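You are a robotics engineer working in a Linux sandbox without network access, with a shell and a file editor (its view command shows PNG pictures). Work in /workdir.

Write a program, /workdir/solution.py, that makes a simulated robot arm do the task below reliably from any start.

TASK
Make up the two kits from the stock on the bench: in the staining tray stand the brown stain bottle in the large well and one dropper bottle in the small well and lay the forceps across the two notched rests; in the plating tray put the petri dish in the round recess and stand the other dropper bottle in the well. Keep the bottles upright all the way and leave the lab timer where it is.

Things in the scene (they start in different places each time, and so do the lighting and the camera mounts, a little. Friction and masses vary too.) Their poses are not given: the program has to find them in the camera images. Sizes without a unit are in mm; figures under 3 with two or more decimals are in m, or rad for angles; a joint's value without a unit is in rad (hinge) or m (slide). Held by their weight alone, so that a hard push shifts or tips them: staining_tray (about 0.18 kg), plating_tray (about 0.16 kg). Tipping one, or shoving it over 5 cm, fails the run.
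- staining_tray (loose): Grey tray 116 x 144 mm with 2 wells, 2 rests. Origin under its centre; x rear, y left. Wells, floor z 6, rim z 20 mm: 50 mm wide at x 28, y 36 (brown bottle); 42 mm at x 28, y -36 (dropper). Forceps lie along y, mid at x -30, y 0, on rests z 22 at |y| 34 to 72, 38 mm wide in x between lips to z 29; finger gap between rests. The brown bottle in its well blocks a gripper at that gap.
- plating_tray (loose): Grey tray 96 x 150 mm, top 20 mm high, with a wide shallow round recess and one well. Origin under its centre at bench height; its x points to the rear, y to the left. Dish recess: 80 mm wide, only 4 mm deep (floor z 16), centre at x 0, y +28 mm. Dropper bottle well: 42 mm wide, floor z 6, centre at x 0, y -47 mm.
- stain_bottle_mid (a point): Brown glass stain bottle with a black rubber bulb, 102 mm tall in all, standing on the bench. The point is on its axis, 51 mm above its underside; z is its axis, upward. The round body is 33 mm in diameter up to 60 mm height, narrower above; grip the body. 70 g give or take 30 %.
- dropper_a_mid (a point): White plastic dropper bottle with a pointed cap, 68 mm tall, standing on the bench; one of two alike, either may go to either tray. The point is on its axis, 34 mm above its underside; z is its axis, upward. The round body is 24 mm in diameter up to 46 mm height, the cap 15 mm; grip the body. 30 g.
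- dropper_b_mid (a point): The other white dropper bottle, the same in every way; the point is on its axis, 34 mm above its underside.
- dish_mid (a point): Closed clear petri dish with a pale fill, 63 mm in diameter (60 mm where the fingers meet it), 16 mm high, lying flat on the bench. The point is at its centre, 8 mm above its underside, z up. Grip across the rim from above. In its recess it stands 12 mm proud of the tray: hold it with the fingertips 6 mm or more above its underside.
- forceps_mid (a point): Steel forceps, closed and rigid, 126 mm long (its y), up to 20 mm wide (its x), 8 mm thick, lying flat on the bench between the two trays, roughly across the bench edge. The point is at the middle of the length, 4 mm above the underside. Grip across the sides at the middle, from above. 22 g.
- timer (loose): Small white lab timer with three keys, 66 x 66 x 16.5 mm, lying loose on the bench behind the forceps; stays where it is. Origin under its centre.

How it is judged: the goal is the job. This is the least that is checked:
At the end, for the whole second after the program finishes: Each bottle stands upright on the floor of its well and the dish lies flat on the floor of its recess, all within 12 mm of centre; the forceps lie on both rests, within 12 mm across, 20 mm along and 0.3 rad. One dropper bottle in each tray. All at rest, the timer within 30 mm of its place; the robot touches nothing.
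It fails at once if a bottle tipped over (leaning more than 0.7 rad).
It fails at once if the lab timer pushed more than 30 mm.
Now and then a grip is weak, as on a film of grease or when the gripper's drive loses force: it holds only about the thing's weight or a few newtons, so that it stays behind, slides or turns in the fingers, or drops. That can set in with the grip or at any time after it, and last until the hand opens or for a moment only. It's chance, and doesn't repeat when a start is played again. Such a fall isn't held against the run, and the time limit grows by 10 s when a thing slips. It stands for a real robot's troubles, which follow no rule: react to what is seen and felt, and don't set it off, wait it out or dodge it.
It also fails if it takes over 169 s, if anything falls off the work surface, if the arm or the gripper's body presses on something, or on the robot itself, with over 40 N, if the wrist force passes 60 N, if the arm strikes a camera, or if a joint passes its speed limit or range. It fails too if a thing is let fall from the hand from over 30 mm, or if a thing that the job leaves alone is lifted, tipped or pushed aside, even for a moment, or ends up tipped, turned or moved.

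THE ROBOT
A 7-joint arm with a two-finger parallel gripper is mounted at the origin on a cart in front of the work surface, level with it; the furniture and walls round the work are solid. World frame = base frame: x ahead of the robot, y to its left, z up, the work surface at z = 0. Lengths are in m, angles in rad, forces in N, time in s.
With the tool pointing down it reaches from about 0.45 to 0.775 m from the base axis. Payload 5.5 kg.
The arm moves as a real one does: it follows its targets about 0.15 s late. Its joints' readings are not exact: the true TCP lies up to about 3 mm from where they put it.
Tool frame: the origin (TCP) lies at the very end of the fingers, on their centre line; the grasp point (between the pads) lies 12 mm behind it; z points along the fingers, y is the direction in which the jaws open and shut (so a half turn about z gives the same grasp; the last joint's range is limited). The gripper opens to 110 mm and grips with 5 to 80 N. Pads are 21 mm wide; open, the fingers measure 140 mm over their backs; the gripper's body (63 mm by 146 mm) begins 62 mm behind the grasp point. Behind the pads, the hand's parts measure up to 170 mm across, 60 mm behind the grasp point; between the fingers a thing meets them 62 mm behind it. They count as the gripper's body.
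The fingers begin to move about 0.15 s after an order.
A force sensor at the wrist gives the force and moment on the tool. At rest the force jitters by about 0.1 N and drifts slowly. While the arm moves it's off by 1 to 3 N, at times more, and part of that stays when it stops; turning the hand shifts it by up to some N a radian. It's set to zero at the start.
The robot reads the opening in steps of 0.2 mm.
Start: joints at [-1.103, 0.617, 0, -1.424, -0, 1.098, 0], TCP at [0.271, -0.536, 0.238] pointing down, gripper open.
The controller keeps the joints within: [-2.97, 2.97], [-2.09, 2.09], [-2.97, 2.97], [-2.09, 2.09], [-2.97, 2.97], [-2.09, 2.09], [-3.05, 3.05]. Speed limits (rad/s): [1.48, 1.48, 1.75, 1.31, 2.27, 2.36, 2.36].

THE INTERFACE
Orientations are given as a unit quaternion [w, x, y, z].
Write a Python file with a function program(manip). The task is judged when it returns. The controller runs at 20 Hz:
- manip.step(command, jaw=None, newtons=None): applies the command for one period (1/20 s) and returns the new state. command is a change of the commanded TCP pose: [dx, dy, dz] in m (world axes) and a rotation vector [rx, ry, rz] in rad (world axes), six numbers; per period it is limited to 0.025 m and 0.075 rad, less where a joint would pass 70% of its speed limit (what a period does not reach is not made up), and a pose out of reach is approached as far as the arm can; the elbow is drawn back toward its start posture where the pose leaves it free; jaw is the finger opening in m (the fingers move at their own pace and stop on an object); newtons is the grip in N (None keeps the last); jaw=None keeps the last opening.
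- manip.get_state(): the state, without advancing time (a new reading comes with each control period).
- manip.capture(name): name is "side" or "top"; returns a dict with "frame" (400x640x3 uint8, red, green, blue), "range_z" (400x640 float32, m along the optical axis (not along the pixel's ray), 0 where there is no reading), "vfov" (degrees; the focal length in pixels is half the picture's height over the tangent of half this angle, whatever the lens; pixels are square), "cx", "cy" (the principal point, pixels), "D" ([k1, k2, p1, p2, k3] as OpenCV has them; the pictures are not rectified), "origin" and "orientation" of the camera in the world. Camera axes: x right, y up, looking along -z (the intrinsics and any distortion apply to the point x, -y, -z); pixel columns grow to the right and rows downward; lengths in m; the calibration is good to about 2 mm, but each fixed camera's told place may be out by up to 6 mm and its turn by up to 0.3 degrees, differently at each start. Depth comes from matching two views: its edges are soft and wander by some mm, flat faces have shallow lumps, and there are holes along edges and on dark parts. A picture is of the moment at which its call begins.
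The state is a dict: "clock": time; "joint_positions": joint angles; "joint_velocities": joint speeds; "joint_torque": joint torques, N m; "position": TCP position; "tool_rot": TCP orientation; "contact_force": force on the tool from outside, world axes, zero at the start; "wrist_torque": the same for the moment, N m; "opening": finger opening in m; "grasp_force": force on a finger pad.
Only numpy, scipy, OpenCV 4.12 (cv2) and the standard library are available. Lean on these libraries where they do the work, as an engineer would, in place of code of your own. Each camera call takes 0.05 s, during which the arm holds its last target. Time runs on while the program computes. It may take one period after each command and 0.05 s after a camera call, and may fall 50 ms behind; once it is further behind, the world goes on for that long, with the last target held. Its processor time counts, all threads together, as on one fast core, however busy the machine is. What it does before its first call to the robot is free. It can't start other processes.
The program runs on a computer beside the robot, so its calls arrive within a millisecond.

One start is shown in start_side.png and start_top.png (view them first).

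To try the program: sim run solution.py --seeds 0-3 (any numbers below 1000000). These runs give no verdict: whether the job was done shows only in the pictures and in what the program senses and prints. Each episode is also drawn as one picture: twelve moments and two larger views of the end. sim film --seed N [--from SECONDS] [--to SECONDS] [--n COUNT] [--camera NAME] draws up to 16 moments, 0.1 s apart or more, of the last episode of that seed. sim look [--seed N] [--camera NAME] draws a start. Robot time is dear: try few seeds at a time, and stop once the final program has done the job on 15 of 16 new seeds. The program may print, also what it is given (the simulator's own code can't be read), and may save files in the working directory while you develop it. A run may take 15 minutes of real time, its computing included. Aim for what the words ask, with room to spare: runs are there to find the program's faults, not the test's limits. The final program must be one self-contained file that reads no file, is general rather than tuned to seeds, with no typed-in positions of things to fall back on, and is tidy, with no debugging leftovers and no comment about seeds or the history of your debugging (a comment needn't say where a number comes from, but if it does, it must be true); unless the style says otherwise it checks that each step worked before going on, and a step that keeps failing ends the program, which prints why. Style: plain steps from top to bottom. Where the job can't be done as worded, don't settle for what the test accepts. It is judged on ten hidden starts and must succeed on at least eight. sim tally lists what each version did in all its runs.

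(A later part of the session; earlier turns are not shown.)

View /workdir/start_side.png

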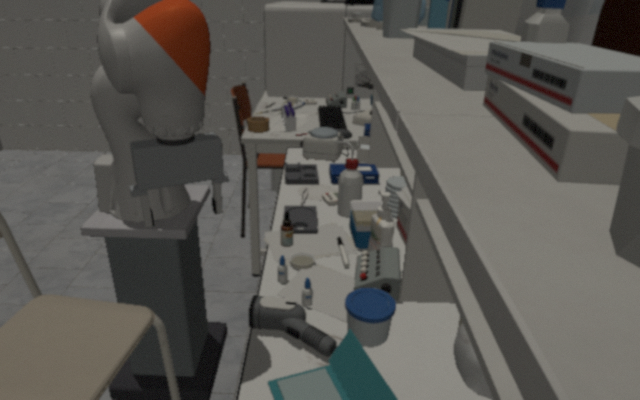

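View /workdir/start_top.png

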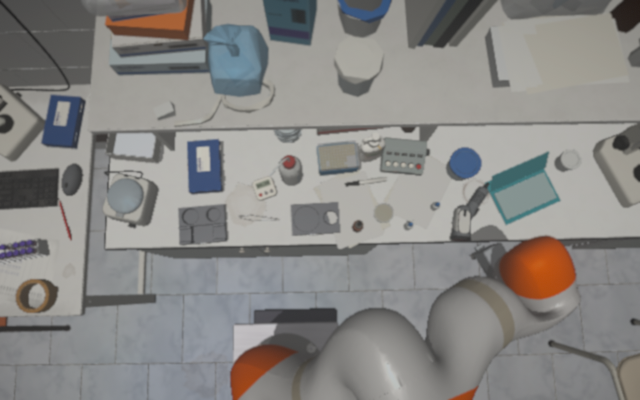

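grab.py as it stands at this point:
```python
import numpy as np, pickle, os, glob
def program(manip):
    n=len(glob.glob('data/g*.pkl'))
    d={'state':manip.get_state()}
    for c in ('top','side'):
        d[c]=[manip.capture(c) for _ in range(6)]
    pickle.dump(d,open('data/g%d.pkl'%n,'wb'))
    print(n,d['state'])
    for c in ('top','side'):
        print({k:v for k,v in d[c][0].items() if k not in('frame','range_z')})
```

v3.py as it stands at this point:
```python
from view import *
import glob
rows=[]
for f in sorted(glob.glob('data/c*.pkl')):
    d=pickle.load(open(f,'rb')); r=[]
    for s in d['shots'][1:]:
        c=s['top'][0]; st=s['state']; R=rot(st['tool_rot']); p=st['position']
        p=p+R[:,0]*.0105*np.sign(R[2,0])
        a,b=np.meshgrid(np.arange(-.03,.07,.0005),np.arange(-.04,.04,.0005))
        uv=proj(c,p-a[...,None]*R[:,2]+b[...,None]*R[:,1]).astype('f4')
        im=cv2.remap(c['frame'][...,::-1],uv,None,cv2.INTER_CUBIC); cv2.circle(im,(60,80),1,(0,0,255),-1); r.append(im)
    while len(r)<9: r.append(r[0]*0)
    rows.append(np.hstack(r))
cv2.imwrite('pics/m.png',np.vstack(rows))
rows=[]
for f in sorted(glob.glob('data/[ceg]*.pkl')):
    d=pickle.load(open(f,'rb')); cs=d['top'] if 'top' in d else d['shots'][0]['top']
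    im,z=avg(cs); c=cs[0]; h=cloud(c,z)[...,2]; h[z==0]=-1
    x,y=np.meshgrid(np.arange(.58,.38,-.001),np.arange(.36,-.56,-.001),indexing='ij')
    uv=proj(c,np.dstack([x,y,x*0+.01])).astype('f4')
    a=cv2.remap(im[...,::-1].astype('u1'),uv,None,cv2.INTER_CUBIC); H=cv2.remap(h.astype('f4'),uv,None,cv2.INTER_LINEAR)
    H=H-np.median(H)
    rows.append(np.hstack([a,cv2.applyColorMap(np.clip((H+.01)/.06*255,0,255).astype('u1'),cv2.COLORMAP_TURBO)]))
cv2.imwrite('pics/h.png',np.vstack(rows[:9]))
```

```bash
cd /workdir; cat > grab.py <<'E'
import pickle
def program(manip):
    d={'top':[manip.capture('top') for _ in range(6)]}
    pickle.dump(d,open('data/g%d.pkl'%round(d['top'][0]['origin'][2]*1e5),'wb'))
E
sim run grab.py --seeds 30-49 | tail -1
cat > p1.py <<'E'
"""Make up the staining kit and the plating kit from the stock on the bench."""
from dataclasses import dataclass

import cv2
import numpy as np
from scipy import ndimage, optimize
from scipy.spatial.transform import Rotation

cv2.setNumThreads(1)


class Failure(Exception):
    """A step that cannot be done; the text says why."""


# ---------------------------------------------------------------- the things

@dataclass(frozen=True)
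class Kind:
    name: str
    width: float     # between the jaws
    radius: float    # of the footprint
    height: float
    tip: float       # height of the fingertips above the underside while it is held


BROWN = Kind("stain bottle", 0.033, 0.0165, 0.102, 0.037)
DROPPER = Kind("dropper bottle", 0.024, 0.012, 0.068, 0.024)
DISH = Kind("petri dish", 0.060, 0.0315, 0.016, 0.007)
FORCEPS = Kind("forceps", 0.018, 0.063, 0.008, 0.0015)

STAINING, PLATING = "staining tray", "plating tray"
TRAY_HALF = {STAINING: (0.058, 0.072), PLATING: (0.048, 0.075)}
TRAY_TOP = 0.020
SEATS = {  # x, y and floor height in the tray's frame
    (STAINING, BROWN): (0.028, 0.036, 0.006),
    (STAINING, DROPPER): (0.028, -0.036, 0.006),
    (STAINING, FORCEPS): (-0.030, 0.0, 0.022),
    (PLATING, DISH): (0.0, 0.028, 0.016),
    (PLATING, DROPPER): (0.0, -0.047, 0.006),
}


def turn(xy, angle):
    """Rotate points (..., 2) about the vertical."""
    c, s = np.cos(angle), np.sin(angle)
    return np.stack([c * xy[..., 0] - s * xy[..., 1], s * xy[..., 0] + c * xy[..., 1]], -1)


def at_height(xy, z):
    return np.concatenate([xy, np.broadcast_to(z, xy.shape[:-1])[..., None]], -1)


def rings(*radius_and_height):
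    """Points on level circles about the z axis."""
    circle = turn(np.array([1.0, 0.0]), np.linspace(0, 2 * np.pi, 32, endpoint=False))
    return np.vstack([at_height(r * circle, z) for r, z in radius_and_height])


def tray_relief(tray, xy):
    """Height of a tray's surface at points in its own frame; 0 beside it."""
    x, y = xy[..., 0], xy[..., 1]
    z = np.full(x.shape, TRAY_TOP)
    if tray == STAINING:
        z[x < -0.004] = 0.006
        rests = (abs(y) > 0.034) & (abs(x + 0.030) < 0.026)
        z[rests] = np.where(abs(x + 0.030) < 0.019, 0.022, 0.029)[rests]
    for (owner, kind), (sx, sy, floor) in SEATS.items():
        if owner == tray and kind != FORCEPS:
            z[np.hypot(x - sx, y - sy) < kind.radius + 0.0087] = floor
    return z * (abs(xy) < TRAY_HALF[tray]).all(-1)


def relief(trays, xy):
    """Height of the bench with the empty trays on it."""
    return sum(tray_relief(tray, turn(xy - pose[:2], -pose[2])) for tray, pose in trays.items())


# ---------------------------------------------------------------- the camera

def rotation_of(quaternion):
    return Rotation.from_quat(quaternion, scalar_first=True)


def sample(image, pixels):
    """The image at fractional pixels (rows, columns, 2)."""
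    return cv2.remap(image, pixels.astype(np.float32), None, cv2.INTER_CUBIC,
                     borderMode=cv2.BORDER_REPLICATE)


class Camera:
    """The top camera, with a correction (turn, shift) to the pose it is told to have."""

    def __init__(self, shot, correction=np.zeros(6)):
        rows, self.columns = shot["range_z"].shape
        self.rows = rows
        self.focal = rows / 2 / np.tan(np.radians(shot["vfov"]) / 2)
        self.centre = np.array([shot["cx"], shot["cy"]])
        self.lens = np.asarray(shot["D"], float)
        self.origin = shot["origin"] + correction[3:]
        pose = Rotation.from_rotvec(correction[:3]) * rotation_of(shot["orientation"])
        self.axes = pose.as_matrix() * [1, -1, -1]

    def project(self, points):
        local = (points - self.origin) @ self.axes
        x, y = local[..., 0] / local[..., 2], local[..., 1] / local[..., 2]
        k1, k2, p1, p2, k3 = self.lens
        r2 = x * x + y * y
        gain = 1 + r2 * (k1 + r2 * (k2 + r2 * k3)) + 2 * (p1 * y + p2 * x)
        return np.stack([x * gain + p2 * r2, y * gain + p1 * r2], -1) * self.focal + self.centre

    def rays(self):
        """Each pixel's ray in world axes, per metre of depth."""
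        pixels = np.dstack(np.meshgrid(np.arange(self.columns), np.arange(self.rows)))
        flat = ((pixels - self.centre) / self.focal).reshape(-1, 1, 2)
        ideal = cv2.undistortPoints(flat, np.eye(3), self.lens).reshape(pixels.shape)
        return at_height(ideal, 1.0) @ self.axes.T


def find_pads(camera, frame, state):
    """The shut pads show as a dark bar between the light fingers.

    Returns where the end of the bar should be, and the pixel at which it is seen.
    """
    side, across, along = rotation_of(state["tool_rot"]).as_matrix().T
    end = state["position"] + side * np.sign(side[2]) * 0.0105
    pitch = 0.0005
    back, off = np.meshgrid(np.arange(-60, 110) * pitch, np.arange(-56, 57) * pitch)
    plane = end - back[..., None] * along + off[..., None] * across
    patch = sample(np.log(frame.mean(2, dtype=np.float32) + 5), camera.project(plane))
    dark = (np.minimum(np.roll(patch, 15, 0), np.roll(patch, -15, 0)) - patch)[15:-15]
    bar = ndimage.uniform_filter1d(dark, 50, axis=1)[:, 45:125]
    row, column = np.unravel_index(bar.argmax(), bar.shape)
    # Follow the bar toward the fingertips until it has half faded.
    line = dark[row, :column + 46]
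    faded = np.flatnonzero(line < bar.max() / 2)
    if bar.max() < 0.1 or not faded.size:
        return None
    row = ndimage.uniform_filter1d(dark[:, faded[-1] + 6:faded[-1] + 50].mean(1), 5).argmax()
    seen = plane[row + 15, faded[-1]] + along * PAD_FADE
    return end, camera.project(seen)


PAD_FADE = 0.0


def fit_camera(shot, sightings):
    """The camera whose pose agrees best with the sightings of the pads."""
    points, pixels = map(np.array, zip(*sightings))
    spread = np.r_[[0.003] * 3, [0.004] * 3]

    def misses(scaled):
        return Camera(shot, scaled * spread).project(points) - pixels

    fit = optimize.least_squares(lambda p: np.r_[misses(p).ravel() / 0.25, p * 0.7], np.zeros(6),
                                 loss="soft_l1")
    return Camera(shot, fit.x * spread), np.linalg.norm(misses(fit.x), axis=1)


# ---------------------------------------------------------------- finding things

CELL = 0.002
# The strip of bench that the hand can work on, as a grid of x, y.
GRID = np.dstack(np.meshgrid(np.arange(0.34, 0.66, CELL), np.arange(-0.62, 0.46, CELL),
                             indexing="ij"))

# What is outlined in the colour picture, and the mixes of log red, green, blue that show it.
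GREY = np.array([[1, 1, 1]]) / 3
BLUE = np.array([[-1, 0, 1]])
TINT = np.array([[1, 0, -1], [0, 1, -1], [0.15, 0.15, 0.15]])
OUTLINES = {
    BROWN: (rings((0.016, 0.002), (0.016, 0.060), (0.007, 0.097)), np.vstack([GREY, BLUE])),
    DROPPER: (rings((0.0075, 0.048), (0.0075, 0.056), (0.002, 0.068)), BLUE),
    DISH: (rings((0.0295, 0.002), (0.0295, 0.010)), TINT),
}


def stencil(radius):
    """A square grid of x, y about zero."""
    steps = np.arange(-round(radius / CELL), round(radius / CELL) + 1) * CELL
    return np.dstack(np.meshgrid(steps, steps, indexing="ij"))


def match(chart, template, method):
    """Template score at each cell of the chart."""
    padded = np.pad(chart.astype(np.float32), len(template) // 2)
    return cv2.matchTemplate(padded, template.astype(np.float32), method)


def forceps_outline(xy):
    """The two legs as bright lines, at points in the forceps' own frame."""
    half_gap = np.interp(xy[..., 1], [-0.063, -0.02, 0.02, 0.063], [0.001, 0.006, 0.007, 0.003])
    return np.exp(-0.5 * ((abs(xy[..., 0]) - half_gap) / 0.0025) ** 2) * (abs(xy[..., 1]) < 0.063)


class View:
    """A few averaged pictures from the top camera. Depth finds a thing, colour pins it down."""

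    def __init__(self, camera, shots):
        self.camera = camera
        self.colour = np.log(np.mean([s["frame"] for s in shots], 0, dtype=np.float32) + 5)
        depths = np.array([s["range_z"] for s in shots])
        count = (depths > 0).sum(0)
        depth = (depths.sum(0) / np.maximum(count, 1)).astype(np.float32)
        nearest = ndimage.distance_transform_edt(count == 0, return_distances=False,
                                                 return_indices=True)
        cloud = camera.origin + camera.rays() * depth[tuple(nearest)][..., None]
        inside = ((cloud[..., :2] > GRID[0, 0]) & (cloud[..., :2] < GRID[-1, -1])).all(-1)
        bench = cloud[inside & (abs(cloud[..., 2]) < 0.025)][::7]
        level = np.median(bench[:, 2])
        plane = optimize.least_squares(lambda p: bench[:, :2] @ p[:2] + p[2] - bench[:, 2],
                                       [0, 0, level], loss="cauchy", f_scale=0.002).x
        cloud[..., 2] -= cloud[..., :2] @ plane[:2] + plane[2]
        self.height = cloud[..., 2].astype(np.float32)
        self.points = cloud[inside & (count > 0) & (self.height > 0.012) & (self.height < 0.3)]

    def chart(self, image, z):
        """The image laid out on GRID as if everything were at height z."""
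        return sample(image, self.camera.project(at_height(GRID, z)))

    def fit_outline(self, model, mix, pose, reach, swing=0.0):
        """The pose near the given one at which the model's outline lies on colour edges."""
        world = at_height(turn(model[:, :2], pose[2]) + pose[:2], model[:, 2])
        pixels = self.camera.project(world)
        hull = cv2.convexHull(pixels.astype(np.float32), returnPoints=False).ravel()
        hull = np.r_[hull, hull[0]]
        edges = np.diff(pixels[hull], axis=0)
        run = np.r_[0, np.cumsum(np.linalg.norm(edges, axis=1))]
        stops = np.linspace(0, run[-1], 90, endpoint=False)
        rim = np.stack([np.interp(stops, run, axis) for axis in model[hull].T], -1)
        normals = turn(edges[np.searchsorted(run, stops, "right") - 1], np.pi / 2)
        normals *= 0.7 / np.linalg.norm(normals, axis=1, keepdims=True)
        for scale in (1.0, 0.2):
            steps = np.linspace(-scale, scale, 13)
            angles = steps[::2] * swing if swing else [0.0]
            poses = pose + np.stack(np.meshgrid(steps * reach, steps * reach, angles), -1).reshape(-1, 3)
            placed = turn(rim[:, :2], poses[:, 2:]) + poses[:, None, :2]
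            pixels = self.camera.project(at_height(placed, rim[:, 2]))
            step = sample(self.colour, pixels + normals) - sample(self.colour, pixels - normals)
            score = np.sqrt(np.linalg.norm(step @ mix.T, axis=-1)).mean(1)
            pose = poses[score.argmax()]
        return pose

    def refine_tray(self, tray, pose):
        corners = np.array([[1, 1], [1, -1], [-1, -1], [-1, 1]]) * TRAY_HALF[tray]
        box = np.vstack([at_height(corners, 0.0), at_height(corners, TRAY_TOP)])
        return self.fit_outline(box, GREY, pose, 0.007, 0.09)

    def find_tray(self, tray):
        """Pose (x, y, yaw) of an empty tray."""
        chart = np.clip(self.chart(self.height, 0.015), 0, 0.05)
        best = (np.inf, None)
        for yaw in np.arange(-0.4, 0.41, 0.05):
            local = turn(stencil(0.11), -yaw)
            model = ndimage.gaussian_filter(tray_relief(tray, local), 1.5)
            near = (abs(local) < np.add(TRAY_HALF[tray], 0.012)).all(-1)
            misfit = (match(chart ** 2, near, cv2.TM_CCORR)
                      - 2 * match(chart, model * near, cv2.TM_CCORR)) / (model ** 2).sum() + 1
            if misfit.min() < best[0]:
                best = misfit.min(), np.r_[GRID.reshape(-1, 2)[misfit.argmin()], yaw]
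        self.dbg = best
        if best[0] > 0.25:
            raise Failure(f"the {tray} is not to be seen")
        return self.refine_tray(tray, best[1])

    def find_round(self, kind, trays):
        """Poses (x, y, 0) of the upright bottles or dishes of a kind, best match first."""
        distance = np.linalg.norm(stencil(kind.radius + 0.022), axis=-1)
        if kind == DISH:
            level, model = 0.014, ndimage.gaussian_filter(0.015 * (distance < kind.radius), 1.5)
        else:
            level = 0.62 * kind.height
            model = 0.82 * kind.height * np.exp(-0.5 * (distance / (0.88 * kind.radius)) ** 2)
        # Take away the trays, seen along the same lines of sight.
        origin = self.camera.origin
        behind = origin[:2] + (GRID - origin[:2]) * (origin[2] - TRAY_TOP) / (origin[2] - level)
        ground = ndimage.gaussian_filter(relief(trays, behind), 1.5)
        chart = np.maximum(self.chart(self.height, level), 0) - ground
        near = distance < kind.radius + (0.010 if kind == DISH else 0.022)
        misfit = (match(chart ** 2, near, cv2.TM_CCORR)
                  - 2 * match(chart, model * near, cv2.TM_CCORR)) / (model ** 2).sum() + 1
        cells = np.argwhere((misfit == ndimage.minimum_filter(misfit, 21)) & (misfit < 0.6))
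        found = []
        self.dbg = []
        for cell in sorted(map(tuple, cells), key=lambda c: misfit[c]):
            xy = GRID[cell]
            middle = at_height(xy + stencil(0.024 if kind == DISH else 0.012), level)
            red, green, blue = sample(self.colour, self.camera.project(middle)).T
            self.dbg.append((misfit[cell], *xy, np.ptp(red - green), np.ptp(blue - red)))
            if misfit[cell] > 0.3:
                continue
            if kind == DISH and np.ptp(red - green) > 0.3:      # the timer, by its red key
                continue
            if kind == DROPPER and np.ptp(blue - red) < 0.15:   # no blue cap
                continue
            outline, mix = OUTLINES[kind]
            floor = float(relief(trays, xy[None])[0])
            found.append(self.fit_outline(outline + [0, 0, floor], mix, np.r_[xy, 0], 0.008))
        return found

    def find_forceps(self, trays):
        """Pose of the forceps: too thin for depth, they show as two lines in colour."""
        ground = relief(trays, GRID)
        on_tray = ground > 0
        level = np.where(on_tray, 0.026, 0.004)
        grey = self.chart(self.colour.mean(2), level)
        plain = cv2.medianBlur((grey * 45).astype(np.uint8), 13) / 45
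        lines = np.clip(np.where(on_tray, grey - plain, abs(grey - plain)) - 0.02, 0, 0.2)
        height = ndimage.gaussian_filter(self.chart(self.height, level), 1.5)
        clutter = (height - ground > 0.012) | (height < -0.02)
        lines[ndimage.binary_dilation(clutter, iterations=5)] = 0
        lines[ndimage.binary_dilation(on_tray, iterations=4)
              & ~ndimage.binary_erosion(on_tray, iterations=4)] = 0
        sides = [pose[1] for pose in trays.values()]
        columns = (GRID[0, :, 1] > min(sides) - 0.09) & (GRID[0, :, 1] < max(sides) + 0.09)
        best = (-np.inf, None)
        for yaw in np.arange(-np.pi, np.pi, 0.05):
            local = turn(stencil(0.074), -yaw)
            legs = forceps_outline(local)
            around = (abs(local) < [0.020, 0.072]).all(-1)
            score = match(lines[:, columns], legs / legs.sum() - around / around.sum(), cv2.TM_CCORR)
            if score.max() > best[0]:
                best = score.max(), np.r_[GRID[:, columns].reshape(-1, 2)[score.argmax()], yaw]
        self.dbg = best[0], lines
        return [best[1]] if best[0] > 0.008 else []
E
cat > t1.py <<'E'
import glob,pickle,time,sys
from p1 import *
np.set_printoptions(precision=3,suppress=True,linewidth=200)
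for f in sorted(glob.glob('data/c*.pkl')):
    d=pickle.load(open(f,'rb')); c=Camera(d['shots'][0]['top'][0])
    S=[find_pads(c,s['top'][0]['frame'],s['state']) for s in d['shots'][1:]]
    print(f); print((np.array([px-c.project(p) for p,px in S]).T*2.85).round(1))
    print(fit_camera(d['shots'][0]['top'][0],S[:6])[1])
E
cat > t2.py <<'E'
import glob,pickle,time,sys
from p1 import *
np.set_printoptions(precision=3,suppress=True,linewidth=200)
rows=[];L=[]
for f in sorted(glob.glob('data/[ceg]*.pkl')):
    d=pickle.load(open(f,'rb')); cs=d['top'] if 'top' in d else d['shots'][0]['top']
    c=Camera(cs[0]); t=time.process_time(); v=View(c,cs); T={}; print(f,len(rows))
    for k in TRAY_HALF: T[k]=v.find_tray(k); print('  ',k,round(v.dbg[0],2),T[k],(T[k]-v.dbg[1]))
    F={}
    for k in(BROWN,DROPPER,DISH): F[k]=v.find_round(k,T); print('  ',k.name[:5],len(F[k]),[np.array(x).round(2).tolist() for x in v.dbg[:3]])
    F[FORCEPS]=v.find_forceps(T); print('   forc',round(v.dbg[0],3),F[FORCEPS],round(time.process_time()-t,2))
    o=c.project(np.array([.58,.35,0])).astype(int); Z=6
    im=cv2.resize(cs[0]['frame'][o[1]:o[1]+62,o[0]:o[0]+290,::-1],None,fx=Z,fy=Z,interpolation=cv2.INTER_CUBIC)
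    def draw(m,p,hull=True):
        px=((c.project(at_height(turn(m[:,:2],p[2])+p[:2],m[:,2]))-o+.5)*Z-.5).round().astype('i4')
        cv2.polylines(im,[cv2.convexHull(px)],True,(0,255,0))
    for k,p in T.items():
        cr=np.array([[1,1],[1,-1],[-1,-1],[-1,1]])*TRAY_HALF[k]; draw(np.vstack([at_height(cr,0.),at_height(cr,.02)]),p)
    for k in OUTLINES:
        for p in F[k]: draw(OUTLINES[k][0],p)
    for p in F[FORCEPS]: draw(np.array([[.012,.063,0],[-.012,.063,0],[-.012,-.05,0],[0,-.063,0],[.012,-.05,0]]),p)
    rows.append(im)
for i in range(0,len(rows),11):
    cv2.imwrite(f'pics/d{i//11}.png',cv2.resize(np.vstack(rows[i:i+11]),None,fx=.6,fy=.6,interpolation=cv2.INTER_AREA))
E
python3 t1.py; OMP_NUM_THREADS=1 python3 t2.py
```

```text
20 run
data/c145703.pkl
[[ 2.   1.2  0.9 -0.4  0.5 -6.4]
 [ 6.8  5.9  4.9  4.3  3.   4.3]]
[0.194 0.07  0.166 0.116 0.681 1.553]
data/c145872.pkl
[[-0.7  0.5  0.4  0.2 -0.6 -1.9 -5.5 -3.5 -4.3]
 [ 1.2  0.4 -0.1 -1.1 -1.4 -1.9 -2.4 -2.  -2.8]]
[0.39  0.118 0.157 0.223 0.024 0.32 ]
data/c145951.pkl
[[ 0.6 -1.4 -2.4 -5.3 -3.6 -5.8]
 [ 0.4  2.   0.7  1.2  0.2  0.6]]
[0.392 0.375 0.058 0.682 0.372 0.065]
data/c146810.pkl
[[ 1.3  1.1  4.1 -0.9  0.7 -1.7 -3.3 -2.8 -2.6]
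 [-2.9 -3.4 -5.3 -5.4 -6.9 -7.1 -7.4 -7.3 -7.3]]
[0.1   0.132 1.239 0.368 0.427 0.266]
data/c148561.pkl
[[10.2 11.7 11.3  7.5  8.3  7.2]
 [ 1.6  0.1 -0.5  0.4 -0.5 -0.9]]
[0.403 0.496 0.653 0.492 0.06  0.09 ]
data/c149038.pkl
[[ 8.2  8.2  9.1  7.2  6.2  5.2  3.9  4.8  3.5]
 [ 3.6  3.   1.6  1.4  1.   0.2  0.5  0.3 -1. ]]
[0.177 0.069 0.578 0.109 0.069 0.193]
data/c149108.pkl
[[-0.6 -0.3  1.5 -1.7 -0.3 -2.9 -5.9 -4.3 -4.5]
 [ 2.1  1.1 -0.9 -1.5 -2.9 -3.6 -3.7 -3.3 -2.9]]
[0.208 0.093 0.82  0.222 0.419 0.369]
data/c145703.pkl 0
   staining tray 0.07 [ 0.465  0.234 -0.044] [-0.001  0.     0.006]
   plating tray 0.11 [ 0.452 -0.086  0.032] [-0.     0.004 -0.018]
   stain 2 [[0.12, 0.48, -0.3, 0.25, 0.33], [0.28, 0.51, -0.6, 0.02, 0.04], [0.34, 0.56, 0.27, 0.03, 0.04]]
   dropp 2 [[0.04, 0.46, -0.39, 0.32, 0.63], [0.12, 0.48, -0.47, 0.31, 0.6], [0.41, 0.43, -0.21, 0.07, 0.09]]
   petri 1 [[0.07, 0.43, -0.23, 0.07, 0.11], [0.2, 0.57, 0.11, 0.59, 0.61], [0.37, 0.56, -0.21, 0.04, 0.04]]
   forc 0.029 [array([0.448, 0.07 , 0.158])] 0.57
data/c145872.pkl 1
   staining tray 0.07 [ 0.467  0.262 -0.118] [-0.001  0.002 -0.018]
   plating tray 0.07 [ 0.464 -0.094 -0.044] [-0.002  0.004  0.006]
   stain 1 [[0.08, 0.49, -0.47, 0.24, 0.34], [0.36, 0.56, 0.27, 0.07, 0.11], [0.37, 0.58, 0.21, 0.06, 0.11]]
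   dropp 2 [[0.06, 0.44, -0.38, 0.34, 0.64], [0.11, 0.48, -0.22, 0.36, 0.68], [0.46, 0.47, -0.3, 0.03, 0.11]]
   petri 1 [[0.07, 0.48, -0.31, 0.04, 0.16], [0.28, 0.56, 0.07, 0.57, 0.57], [0.48, 0.41, -0.2, 0.0, 0.01]]
   forc 0.029 [array([ 0.46 ,  0.076, -0.142])] 0.57
data/c145951.pkl 2
   staining tray 0.12 [ 0.466 -0.075  0.094] [ 0.     0.003 -0.006]
   plating tray 0.05 [0.469 0.246 0.062] [0.001 0.002 0.012]
   stain 1 [[0.12, 0.47, -0.38, 0.37, 0.54], [0.38, 0.64, -0.32, 0.06, 0.1], [0.38, 0.56, 0.27, 0.1, 0.11]]
   dropp 2 [[0.12, 0.47, -0.3, 0.59, 1.01], [0.15, 0.5, -0.46, 0.53, 0.9], [0.44, 0.45, -0.22, 0.03, 0.1]]
   petri 1 [[0.08, 0.46, -0.22, 0.04, 0.12], [0.16, 0.57, 0.12, 0.56, 0.52], [0.51, 0.57, -0.2, 0.02, 0.07]]
   forc 0.028 [array([0.468, 0.074, 0.258])] 0.53
data/c146810.pkl 3
   staining tray 0.09 [ 0.461 -0.065 -0.056] [ 0.001  0.001 -0.006]
   plating tray 0.06 [ 0.477  0.261 -0.13 ] [ 0.001 -0.001 -0.03 ]
   stain 1 [[0.16, 0.45, -0.3, 0.22, 0.31], [0.34, 0.52, -0.6, 0.03, 0.05], [0.35, 0.64, -0.32, 0.05, 0.09]]
   dropp 2 [[0.1, 0.44, -0.38, 0.34, 0.66], [0.13, 0.5, -0.46, 0.31, 0.61], [0.45, 0.56, 0.09, 0.52, 0.52]]
   petri 1 [[0.07, 0.49, -0.23, 0.03, 0.09], [0.08, 0.57, 0.09, 0.57, 0.53], [0.35, 0.58, -0.24, 0.01, 0.03]]
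   forc 0.019 [array([ 0.544,  0.112, -3.042])] 0.52
data/c148561.pkl 4
   staining tray 0.11 [ 0.462 -0.108  0.014] [-0.     0.002 -0.036]
   plating tray 0.06 [0.46  0.238 0.13 ] [0.004 0.    0.03 ]
   stain 1 [[0.1, 0.43, -0.4, 0.12, 0.16], [0.37, 0.48, -0.47, 0.19, 0.41], [0.4, 0.51, -0.6, 0.02, 0.04]]
   dropp 2 [[0.04, 0.49, -0.47, 0.19, 0.41], [0.11, 0.45, -0.24, 0.41, 0.72], [0.42, 0.42, -0.32, 0.01, 0.02]]
   petri 1 [[0.09, 0.42, -0.32, 0.04, 0.11], [0.29, 0.57, 0.07, 0.54, 0.5], [0.4, 0.53, -0.19, 0.02, 0.08]]
   forc 0.028 [array([ 0.438,  0.044, -0.342])] 0.59
data/c149038.pkl 5
   staining tray 0.08 [ 0.463 -0.108 -0.026] [-0.001  0.004  0.024]
   plating tray 0.05 [0.462 0.236 0.086] [-0.     0.     0.036]
   stain 1 [[0.1, 0.44, -0.39, 0.43, 0.7], [0.33, 0.51, -0.6, 0.03, 0.06], [0.37, 0.57, 0.2, 0.07, 0.1]]
   dropp 2 [[0.08, 0.46, -0.31, 0.57, 0.98], [0.09, 0.47, -0.24, 0.51, 0.87], [0.43, 0.48, -0.47, 0.01, 0.01]]
   petri 1 [[0.05, 0.48, -0.47, 0.04, 0.14], [0.26, 0.56, 0.09, 0.62, 0.62], [0.36, 0.43, -0.27, 0.0, 0.01]]
   forc 0.032 [array([0.462, 0.072, 0.058])] 0.6
data/c149108.pkl 6
   staining tray 0.1 [ 0.462 -0.091 -0.086] [ 0.     0.003 -0.036]
   plating tray 0.05 [ 0.461  0.266 -0.1  ] [-0.001  0.     0.   ]
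   stain 1 [[0.13, 0.43, -0.3, 0.45, 0.74], [0.33, 0.52, -0.59, 0.03, 0.05], [0.39, 0.57, 0.27, 0.08, 0.11]]
   dropp 2 [[0.08, 0.48, -0.39, 0.44, 0.78], [0.11, 0.5, -0.46, 0.53, 0.93], [0.44, 0.47, -0.24, 0.02, 0.08]]
   petri 1 [[0.08, 0.48, -0.23, 0.04, 0.15], [0.24, 0.58, 0.1, 0.57, 0.54], [0.4, 0.57, -0.2, 0.02, 0.03]]
   forc 0.031 [array([0.47 , 0.082, 0.158])] 0.62
data/e145946.pkl 7
   staining tray 0.07 [ 0.448  0.243 -0.124] [ 0.    -0.001 -0.024]
   plating tray 0.11 [ 0.448 -0.069 -0.1  ] [0.    0.003 0.   ]
   stain 2 [[0.2, 0.47, -0.47, 0.39, 0.59], [0.29, 0.51, -0.6, 0.03, 0.06], [0.35, 0.56, 0.26, 0.08, 0.1]]
   dropp 2 [[0.06, 0.45, -0.39, 0.51, 0.88], [0.12, 0.46, -0.23, 0.52, 0.9], [0.42, 0.43, -0.32, 0.03, 0.1]]
   petri 1 [[0.07, 0.43, -0.31, 0.04, 0.15], [0.13, 0.56, 0.07, 0.59, 0.54], [0.32, 0.56, -0.23, 0.02, 0.05]]
   forc 0.039 [array([ 0.436,  0.084, -0.192])] 0.57
data/e148561.pkl 8
   staining tray 0.11 [ 0.462 -0.108  0.014] [-0.     0.002 -0.036]
   plating tray 0.06 [0.46  0.238 0.13 ] [0.004 0.    0.03 ]
   stain 1 [[0.1, 0.43, -0.4, 0.12, 0.16], [0.37, 0.48, -0.47, 0.2, 0.41], [0.4, 0.63, 0.2, 0.34, 0.49]]
   dropp 2 [[0.04, 0.49, -0.47, 0.19, 0.41], [0.1, 0.45, -0.24, 0.41, 0.73], [0.42, 0.42, -0.32, 0.01, 0.02]]
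   petri 1 [[0.09, 0.42, -0.32, 0.04, 0.11], [0.3, 0.57, 0.07, 0.54, 0.5], [0.39, 0.53, -0.19, 0.03, 0.08]]
   forc 0.028 [array([ 0.438,  0.044, -0.342])] 0.62
data/g0.pkl 9
   staining tray 0.07 [ 0.472  0.235 -0.132] [0.    0.001 0.018]
   plating tray 0.08 [ 0.474 -0.069  0.056] [0.    0.003 0.006]
   stain 1 [[0.1, 0.47, -0.39, 0.34, 0.59], [0.35, 0.52, -0.6, 0.03, 0.07], [0.35, 0.58, 0.27, 0.08, 0.09]]
   dropp 2 [[0.13, 0.48, -0.47, 0.52, 0.87], [0.15, 0.43, -0.31, 0.55, 0.96], [0.43, 0.59, 0.09, 0.08, 0.02]]
   petri 1 [[0.09, 0.49, -0.23, 0.03, 0.11], [0.16, 0.58, 0.08, 0.67, 0.64], [0.35, 0.54, -0.15, 0.05, 0.09]]
   forc 0.024 [array([0.478, 0.098, 0.058])] 0.55
data/g1.pkl 10
   staining tray 0.09 [ 0.468  0.245 -0.118] [ 0.    -0.001 -0.018]
   plating tray 0.08 [ 0.46  -0.088 -0.092] [-0.     0.004 -0.042]
   stain 1 [[0.1, 0.48, -0.39, 0.4, 0.74], [0.35, 0.51, -0.6, 0.02, 0.06], [0.37, 0.64, 0.27, 0.59, 1.05]]
   dropp 2 [[0.09, 0.47, -0.3, 0.51, 0.89], [0.1, 0.46, -0.22, 0.53, 0.88], [0.48, 0.57, 0.1, 0.04, 0.16]]
   petri 1 [[0.13, 0.57, 0.09, 0.64, 0.65], [0.14, 0.49, -0.46, 0.05, 0.18], [0.42, 0.54, -0.14, 0.01, 0.04]]
   forc 0.021 [array([ 0.452,  0.104, -0.142])] 0.58
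data/g145482.pkl 11
   staining tray 0.08 [ 0.459 -0.076 -0.108] [-0.003  0.     0.042]
   plating tray 0.06 [ 0.461  0.243 -0.044] [-0.001 -0.004  0.006]
   stain 1 [[0.14, 0.41, -0.32, 0.25, 0.35], [0.36, 0.56, 0.26, 0.06, 0.07], [0.37, 0.56, 0.2, 0.04, 0.05]]
   dropp 2 [[0.17, 0.46, -0.24, 0.37, 0.71], [0.18, 0.47, -0.47, 0.36, 0.69], [0.46, 0.54, 0.08, 0.55, 0.58]]
   petri 1 [[0.08, 0.47, -0.39, 0.04, 0.09], [0.1, 0.56, 0.07, 0.59, 0.58], [0.4, 0.56, -0.23, 0.02, 0.03]]
   forc 0.025 [array([ 0.444,  0.064, -0.142])] 0.53
data/g145967.pkl 12
   staining tray 0.06 [0.474 0.222 0.032] [ 0.     0.    -0.018]
   plating tray 0.08 [ 0.475 -0.105  0.076] [-0.001  0.005 -0.024]
   stain 1 [[0.11, 0.5, -0.47, 0.33, 0.57], [0.33, 0.64, 0.27, 0.59, 1.06], [0.36, 0.52, -0.6, 0.03, 0.06]]
   dropp 2 [[0.08, 0.48, -0.23, 0.49, 0.86], [0.16, 0.44, -0.39, 0.46, 0.79], [0.43, 0.42, -0.3, 0.01, 0.01]]
   petri 1 [[0.09, 0.43, -0.31, 0.05, 0.16], [0.19, 0.58, 0.1, 0.53, 0.55], [0.34, 0.57, -0.24, 0.03, 0.08]]
   forc 0.034 [array([0.46 , 0.08 , 0.108])] 0.54
data/g146035.pkl 13
   staining tray 0.07 [0.469 0.238 0.032] [ 0.001 -0.    -0.018]
   plating tray 0.06 [ 0.477 -0.099 -0.006] [-0.001  0.003 -0.006]
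   stain 1 [[0.11, 0.46, -0.39, 0.28, 0.41], [0.32, 0.53, -0.6, 0.01, 0.02], [0.37, 0.64, -0.32, 0.05, 0.07]]
   dropp 2 [[0.06, 0.5, -0.46, 0.36, 0.66], [0.1, 0.47, -0.3, 0.37, 0.69], [0.45, 0.56, 0.06, 0.03, 0.06]]
   petri 1 [[0.13, 0.46, -0.23, 0.04, 0.15], [0.31, 0.58, 0.08, 0.56, 0.55], [0.44, 0.57, -0.24, 0.02, 0.06]]
   forc 0.025 [array([ 0.462,  0.09 , -0.142])] 0.61
data/g146213.pkl 14
   staining tray 0.08 [ 0.474  0.261 -0.106] [-0.002 -0.001 -0.006]
   plating tray 0.09 [ 0.478 -0.087  0.094] [ 0.     0.003 -0.006]
   stain 1 [[0.06, 0.48, -0.38, 0.46, 0.77], [0.34, 0.64, -0.32, 0.06, 0.09], [0.35, 0.64, 0.22, 0.57, 1.03]]
   dropp 2 [[0.07, 0.45, -0.22, 0.53, 0.91], [0.15, 0.48, -0.3, 0.56, 0.96], [0.43, 0.47, -0.45, 0.02, 0.03]]
   petri 1 [[0.05, 0.48, -0.46, 0.04, 0.12], [0.21, 0.57, 0.08, 0.62, 0.58], [0.33, 0.57, -0.23, 0.02, 0.03]]
   forc 0.031 [array([0.476, 0.096, 0.108])] 0.61
data/g147286.pkl 15
   staining tray 0.07 [0.451 0.253 0.038] [-0.001  0.001 -0.012]
   plating tray 0.1 [ 0.46  -0.079  0.1  ] [-0.002  0.003  0.   ]
   stain 1 [[0.05, 0.48, -0.23, 0.21, 0.3], [0.35, 0.57, 0.2, 0.02, 0.04], [0.35, 0.52, -0.6, 0.03, 0.06]]
   dropp 2 [[0.12, 0.44, -0.4, 0.32, 0.62], [0.16, 0.48, -0.47, 0.31, 0.6], [0.47, 0.55, 0.06, 0.05, 0.09]]
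   petri 1 [[0.12, 0.57, 0.07, 0.5, 0.55], [0.14, 0.43, -0.31, 0.05, 0.12], [0.35, 0.57, -0.2, 0.02, 0.05]]
   forc 0.02 [array([ 0.436,  0.088, -0.242])] 0.55
data/g147314.pkl 16
   staining tray 0.09 [0.468 0.258 0.082] [-0.002 -0.    -0.018]
   plating tray 0.05 [ 0.466 -0.089  0.024] [-0.002  0.001  0.024]
   stain 1 [[0.08, 0.49, -0.46, 0.17, 0.28], [0.34, 0.57, 0.21, 0.04, 0.06], [0.37, 0.64, 0.27, 0.39, 0.84]]
   dropp 2 [[0.1, 0.46, -0.23, 0.37, 0.7], [0.11, 0.43, -0.38, 0.33, 0.64], [0.41, 0.57, 0.08, 0.08, 0.04]]
   petri 2 [[0.11, 0.45, -0.3, 0.03, 0.1], [0.14, 0.56, 0.09, 0.22, 0.19], [0.49, 0.52, -0.25, 0.01, 0.05]]
   forc 0.025 [array([0.466, 0.072, 0.208])] 0.6
data/g147468.pkl 17
   staining tray 0.09 [0.464 0.248 0.024] [-0.002  0.     0.024]
   plating tray 0.09 [ 0.469 -0.104  0.126] [ 0.001  0.004 -0.024]
   stain 1 [[0.1, 0.44, -0.23, 0.25, 0.46], [0.37, 0.57, 0.27, 0.02, 0.04], [0.39, 0.64, 0.27, 0.31, 0.68]]
   dropp 2 [[0.14, 0.47, -0.3, 0.37, 0.72], [0.14, 0.48, -0.47, 0.35, 0.66], [0.43, 0.55, 0.07, 0.03, 0.03]]
   petri 1 [[0.1, 0.44, -0.39, 0.03, 0.08], [0.1, 0.56, 0.09, 0.51, 0.48], [0.45, 0.58, -0.25, 0.02, 0.04]]
   forc 0.032 [array([ 0.472,  0.088, -0.142])] 0.6
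data/g147515.pkl 18
   staining tray 0.07 [0.459 0.241 0.038] [-0.001 -0.001 -0.012]
   plating tray 0.14 [ 0.463 -0.075 -0.05 ] [-0.001  0.001  0.   ]
   stain 1 [[0.09, 0.49, -0.47, 0.21, 0.29], [0.32, 0.52, -0.6, 0.02, 0.05], [0.37, 0.64, 0.27, 0.3, 0.66]]
   dropp 2 [[0.07, 0.48, -0.24, 0.36, 0.68], [0.1, 0.47, -0.39, 0.3, 0.59], [0.45, 0.55, 0.07, 0.51, 0.53]]
   petri 1 [[0.07, 0.43, -0.31, 0.04, 0.12], [0.37, 0.57, 0.06, 0.56, 0.54], [0.42, 0.57, -0.23, 0.02, 0.04]]
   forc 0.039 [array([0.468, 0.082, 0.008])] 0.54
data/g147556.pkl 19
   staining tray 0.08 [0.459 0.235 0.156] [-0.001  0.001  0.006]
   plating tray 0.07 [ 0.463 -0.068 -0.044] [0.001 0.004 0.006]
   stain 2 [[0.06, 0.5, -0.47, 0.33, 0.53], [0.28, 0.52, -0.59, 0.03, 0.07], [0.3, 0.64, -0.32, 0.07, 0.11]]
   dropp 2 [[0.13, 0.49, -0.3, 0.5, 0.91], [0.16, 0.47, -0.23, 0.52, 0.9], [0.46, 0.56, 0.08, 0.56, 0.54]]
   petri 2 [[0.1, 0.5, -0.39, 0.02, 0.09], [0.21, 0.57, 0.07, 0.57, 0.54], [0.26, 0.57, -0.23, 0.03, 0.06]]
   forc 0.033 [array([0.476, 0.072, 0.108])] 0.55
data/g147567.pkl 20
   staining tray 0.09 [ 0.452  0.238 -0.02 ] [-0.    0.    0.03]
   plating tray 0.08 [ 0.462 -0.087  0.098] [0.    0.001 0.048]
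   stain 1 [[0.14, 0.46, -0.4, 0.26, 0.39], [0.33, 0.52, -0.6, 0.03, 0.06], [0.35, 0.56, 0.2, 0.04, 0.07]]
   dropp 2 [[0.1, 0.49, -0.47, 0.36, 0.68], [0.1, 0.48, -0.31, 0.34, 0.65], [0.4, 0.57, 0.09, 0.01, 0.17]]
   petri 1 [[0.08, 0.43, -0.24, 0.05, 0.16], [0.11, 0.57, 0.1, 0.56, 0.59], [0.39, 0.57, -0.23, 0.04, 0.11]]
   forc 0.026 [array([ 0.448,  0.074, -0.242])] 0.54
data/g147669.pkl 21
   staining tray 0.11 [0.472 0.24  0.074] [-0.    -0.002  0.024]
   plating tray 0.08 [ 0.47  -0.079  0.024] [0.    0.001 0.024]
   stain 1 [[0.08, 0.49, -0.39, 0.34, 0.52], [0.31, 0.64, -0.33, 0.08, 0.11], [0.35, 0.64, -0.42, 0.8, 0.82]]
   dropp 2 [[0.05, 0.48, -0.23, 0.53, 0.91], [0.07, 0.46, -0.31, 0.49, 0.89], [0.43, 0.59, 0.08, 0.09, 0.03]]
   petri 1 [[0.14, 0.48, -0.47, 0.04, 0.13], [0.25, 0.58, 0.07, 0.67, 0.63], [0.48, 0.56, -0.2, 0.02, 0.05]]
   forc 0.037 [array([ 0.456,  0.062, -0.242])] 0.55
data/g147701.pkl 22
   staining tray 0.11 [ 0.455 -0.104  0.12 ] [-0.001  0.002 -0.03 ]
   plating tray 0.08 [0.46  0.243 0.106] [-0.    -0.003  0.006]
   stain 1 [[0.07, 0.47, -0.39, 0.23, 0.37], [0.36, 0.52, -0.6, 0.01, 0.04], [0.36, 0.48, -0.23, 0.31, 0.6]]
   dropp 2 [[0.05, 0.48, -0.23, 0.3, 0.58], [0.14, 0.48, -0.47, 0.3, 0.59], [0.44, 0.45, -0.32, 0.03, 0.07]]
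   petri 1 [[0.07, 0.44, -0.31, 0.05, 0.09], [0.22, 0.57, 0.07, 0.44, 0.44], [0.58, 0.56, -0.21, 0.04, 0.06]]
   forc 0.018 [array([ 0.472,  0.098, -0.242])] 0.6
data/g148215.pkl 23
   staining tray 0.09 [0.452 0.24  0.038] [-0.002  0.002 -0.012]
   plating tray 0.15 [ 0.463 -0.068 -0.094] [-0.001  0.006  0.006]
   stain 1 [[0.15, 0.46, -0.23, 0.28, 0.41], [0.33, 0.51, -0.6, 0.03, 0.06], [0.35, 0.56, 0.26, 0.03, 0.04]]
   dropp 2 [[0.16, 0.44, -0.31, 0.46, 0.85], [0.23, 0.48, -0.47, 0.52, 0.88], [0.4, 0.46, -0.23, 0.27, 0.39]]
   petri 1 [[0.11, 0.47, -0.39, 0.03, 0.13], [0.24, 0.57, 0.07, 0.49, 0.46], [0.4, 0.54, -0.18, 0.01, 0.01]]
   forc 0.033 [array([ 0.464,  0.098, -0.092])] 0.54
data/g148305.pkl 24
   staining tray 0.07 [0.475 0.254 0.062] [-0.001  0.002  0.012]
   plating tray 0.07 [ 0.471 -0.065 -0.106] [-0.003  0.001 -0.006]
   stain 1 [[0.09, 0.48, -0.3, 0.44, 0.72], [0.32, 0.52, -0.59, 0.03, 0.04], [0.34, 0.58, 0.22, 0.09, 0.12]]
   dropp 2 [[0.09, 0.49, -0.37, 0.56, 0.95], [0.1, 0.48, -0.45, 0.55, 0.91], [0.41, 0.57, 0.09, 0.05, 0.03]]
   petri 1 [[0.09, 0.58, 0.11, 0.67, 0.63], [0.11, 0.45, -0.22, 0.04, 0.15], [0.35, 0.56, -0.21, 0.02, 0.03]]
   forc 0.024 [array([ 0.468,  0.082, -0.192])] 0.53
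data/g148314.pkl 25
   staining tray 0.11 [ 0.468 -0.076 -0.05 ] [0.    0.002 0.   ]
   plating tray 0.05 [ 0.466  0.243 -0.07 ] [0.002 0.001 0.03 ]
   stain 1 [[0.18, 0.44, -0.31, 0.42, 0.69], [0.36, 0.64, 0.27, 0.62, 1.09], [0.38, 0.52, -0.6, 0.04, 0.08]]
   dropp 2 [[0.07, 0.47, -0.23, 0.51, 0.88], [0.13, 0.48, -0.47, 0.57, 0.95], [0.43, 0.44, -0.32, 0.43, 0.73]]
   petri 1 [[0.06, 0.5, -0.39, 0.06, 0.19], [0.19, 0.57, 0.08, 0.61, 0.63], [0.42, 0.57, -0.2, 0.03, 0.08]]
   forc 0.033 [array([ 0.468,  0.078, -0.092])] 0.53
data/g148391.pkl 26
   staining tray 0.09 [ 0.466 -0.089 -0.068] [ 0.     0.003 -0.018]
   plating tray 0.07 [ 0.464  0.249 -0.006] [-0.    -0.001 -0.006]
   stain 1 [[0.1, 0.47, -0.46, 0.39, 0.63], [0.38, 0.64, 0.27, 0.63, 1.14], [0.39, 0.51, -0.6, 0.04, 0.07]]
   dropp 2 [[0.1, 0.45, -0.31, 0.54, 0.96], [0.12, 0.46, -0.23, 0.56, 0.95], [0.48, 0.58, 0.08, 0.08, 0.04]]
   petri 1 [[0.07, 0.43, -0.39, 0.05, 0.15], [0.14, 0.58, 0.1, 0.64, 0.6], [0.32, 0.56, -0.19, 0.02, 0.02]]
   forc 0.027 [array([0.446, 0.072, 0.158])] 0.59
data/g148393.pkl 27
   staining tray 0.09 [ 0.465 -0.084  0.056] [-0.003  0.002  0.006]
   plating tray 0.06 [ 0.473  0.253 -0.112] [-0.001 -0.003 -0.012]
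   stain 1 [[0.18, 0.48, -0.39, 0.4, 0.65], [0.32, 0.64, -0.32, 0.06, 0.1], [0.37, 0.57, 0.27, 0.1, 0.12]]
   dropp 2 [[0.09, 0.5, -0.46, 0.52, 0.89], [0.11, 0.43, -0.3, 0.48, 0.84], [0.37, 0.48, -0.39, 0.41, 0.66]]
   petri 1 [[0.09, 0.44, -0.22, 0.05, 0.17], [0.22, 0.57, 0.1, 0.53, 0.51], [0.43, 0.57, -0.24, 0.03, 0.05]]
   forc 0.021 [array([ 0.456,  0.064, -0.242])] 0.6
data/g148579.pkl 28
   staining tray 0.09 [ 0.474 -0.1    0.01 ] [-0.     0.004  0.06 ]
   plating tray 0.07 [ 0.478  0.23  -0.082] [-0.002  0.     0.018]
   stain 1 [[0.09, 0.45, -0.39, 0.46, 0.75], [0.31, 0.64, -0.33, 0.07, 0.11], [0.32, 0.53, -0.6, 0.03, 0.08]]
   dropp 2 [[0.1, 0.45, -0.23, 0.53, 0.9], [0.15, 0.44, -0.3, 0.57, 0.96], [0.44, 0.56, 0.08, 0.05, 0.09]]
   petri 1 [[0.14, 0.58, 0.09, 0.51, 0.52], [0.15, 0.49, -0.47, 0.04, 0.1], [0.44, 0.57, -0.24, 0.05, 0.12]]
   forc 0.044 [array([0.466, 0.068, 0.108])] 0.54
data/g148580.pkl 29
   staining tray 0.06 [0.465 0.23  0.094] [-0.001  0.    -0.006]
   plating tray 0.06 [ 0.465 -0.092 -0.062] [-0.001  0.004 -0.012]
   stain 2 [[0.09, 0.46, -0.22, 0.44, 0.7], [0.3, 0.52, -0.6, 0.07, 0.1], [0.35, 0.64, -0.32, 0.05, 0.11]]
   dropp 2 [[0.03, 0.5, -0.46, 0.53, 0.91], [0.07, 0.44, -0.31, 0.51, 0.89], [0.42, 0.48, -0.38, 0.04, 0.1]]
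   petri 1 [[0.05, 0.49, -0.39, 0.07, 0.15], [0.1, 0.57, 0.09, 0.63, 0.66], [0.48, 0.41, -0.19, 0.05, 0.08]]
   forc 0.026 [array([ 0.444,  0.09 , -0.142])] 0.53
data/g149087.pkl 30
   staining tray 0.11 [ 0.467 -0.098  0.03 ] [-0.003  0.004  0.03 ]
   plating tray 0.05 [ 0.473  0.237 -0.038] [-0.001 -0.001  0.012]
   stain 1 [[0.11, 0.49, -0.39, 0.44, 0.65], [0.33, 0.52, -0.6, 0.03, 0.03], [0.36, 0.64, -0.33, 0.07, 0.1]]
   dropp 2 [[0.07, 0.49, -0.24, 0.46, 0.83], [0.07, 0.48, -0.48, 0.52, 0.91], [0.42, 0.44, -0.31, 0.04, 0.1]]
   petri 1 [[0.06, 0.44, -0.31, 0.06, 0.11], [0.19, 0.57, 0.06, 0.58, 0.59], [0.41, 0.56, -0.17, 0.01, 0.01]]
   forc 0.037 [array([0.448, 0.084, 0.058])] 0.57
data/g2.pkl 31
   staining tray 0.1 [ 0.454 -0.089 -0.056] [ 0.     0.003 -0.006]
   plating tray 0.06 [ 0.47   0.256 -0.118] [ 0.    -0.    -0.018]
   stain 1 [[0.11, 0.46, -0.38, 0.54, 1.01], [0.34, 0.57, 0.21, 0.17, 0.2], [0.34, 0.52, -0.6, 0.07, 0.15]]
   dropp 2 [[0.05, 0.48, -0.3, 0.51, 0.87], [0.08, 0.49, -0.23, 0.5, 0.85], [0.44, 0.53, -0.61, 0.04, 0.09]]
   petri 1 [[0.24, 0.48, -0.46, 0.07, 0.2], [0.36, 0.56, 0.06, 0.65, 0.71], [0.47, 0.58, -0.24, 0.05, 0.14]]
   forc 0.024 [array([ 0.446,  0.094, -0.292])] 0.59
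```

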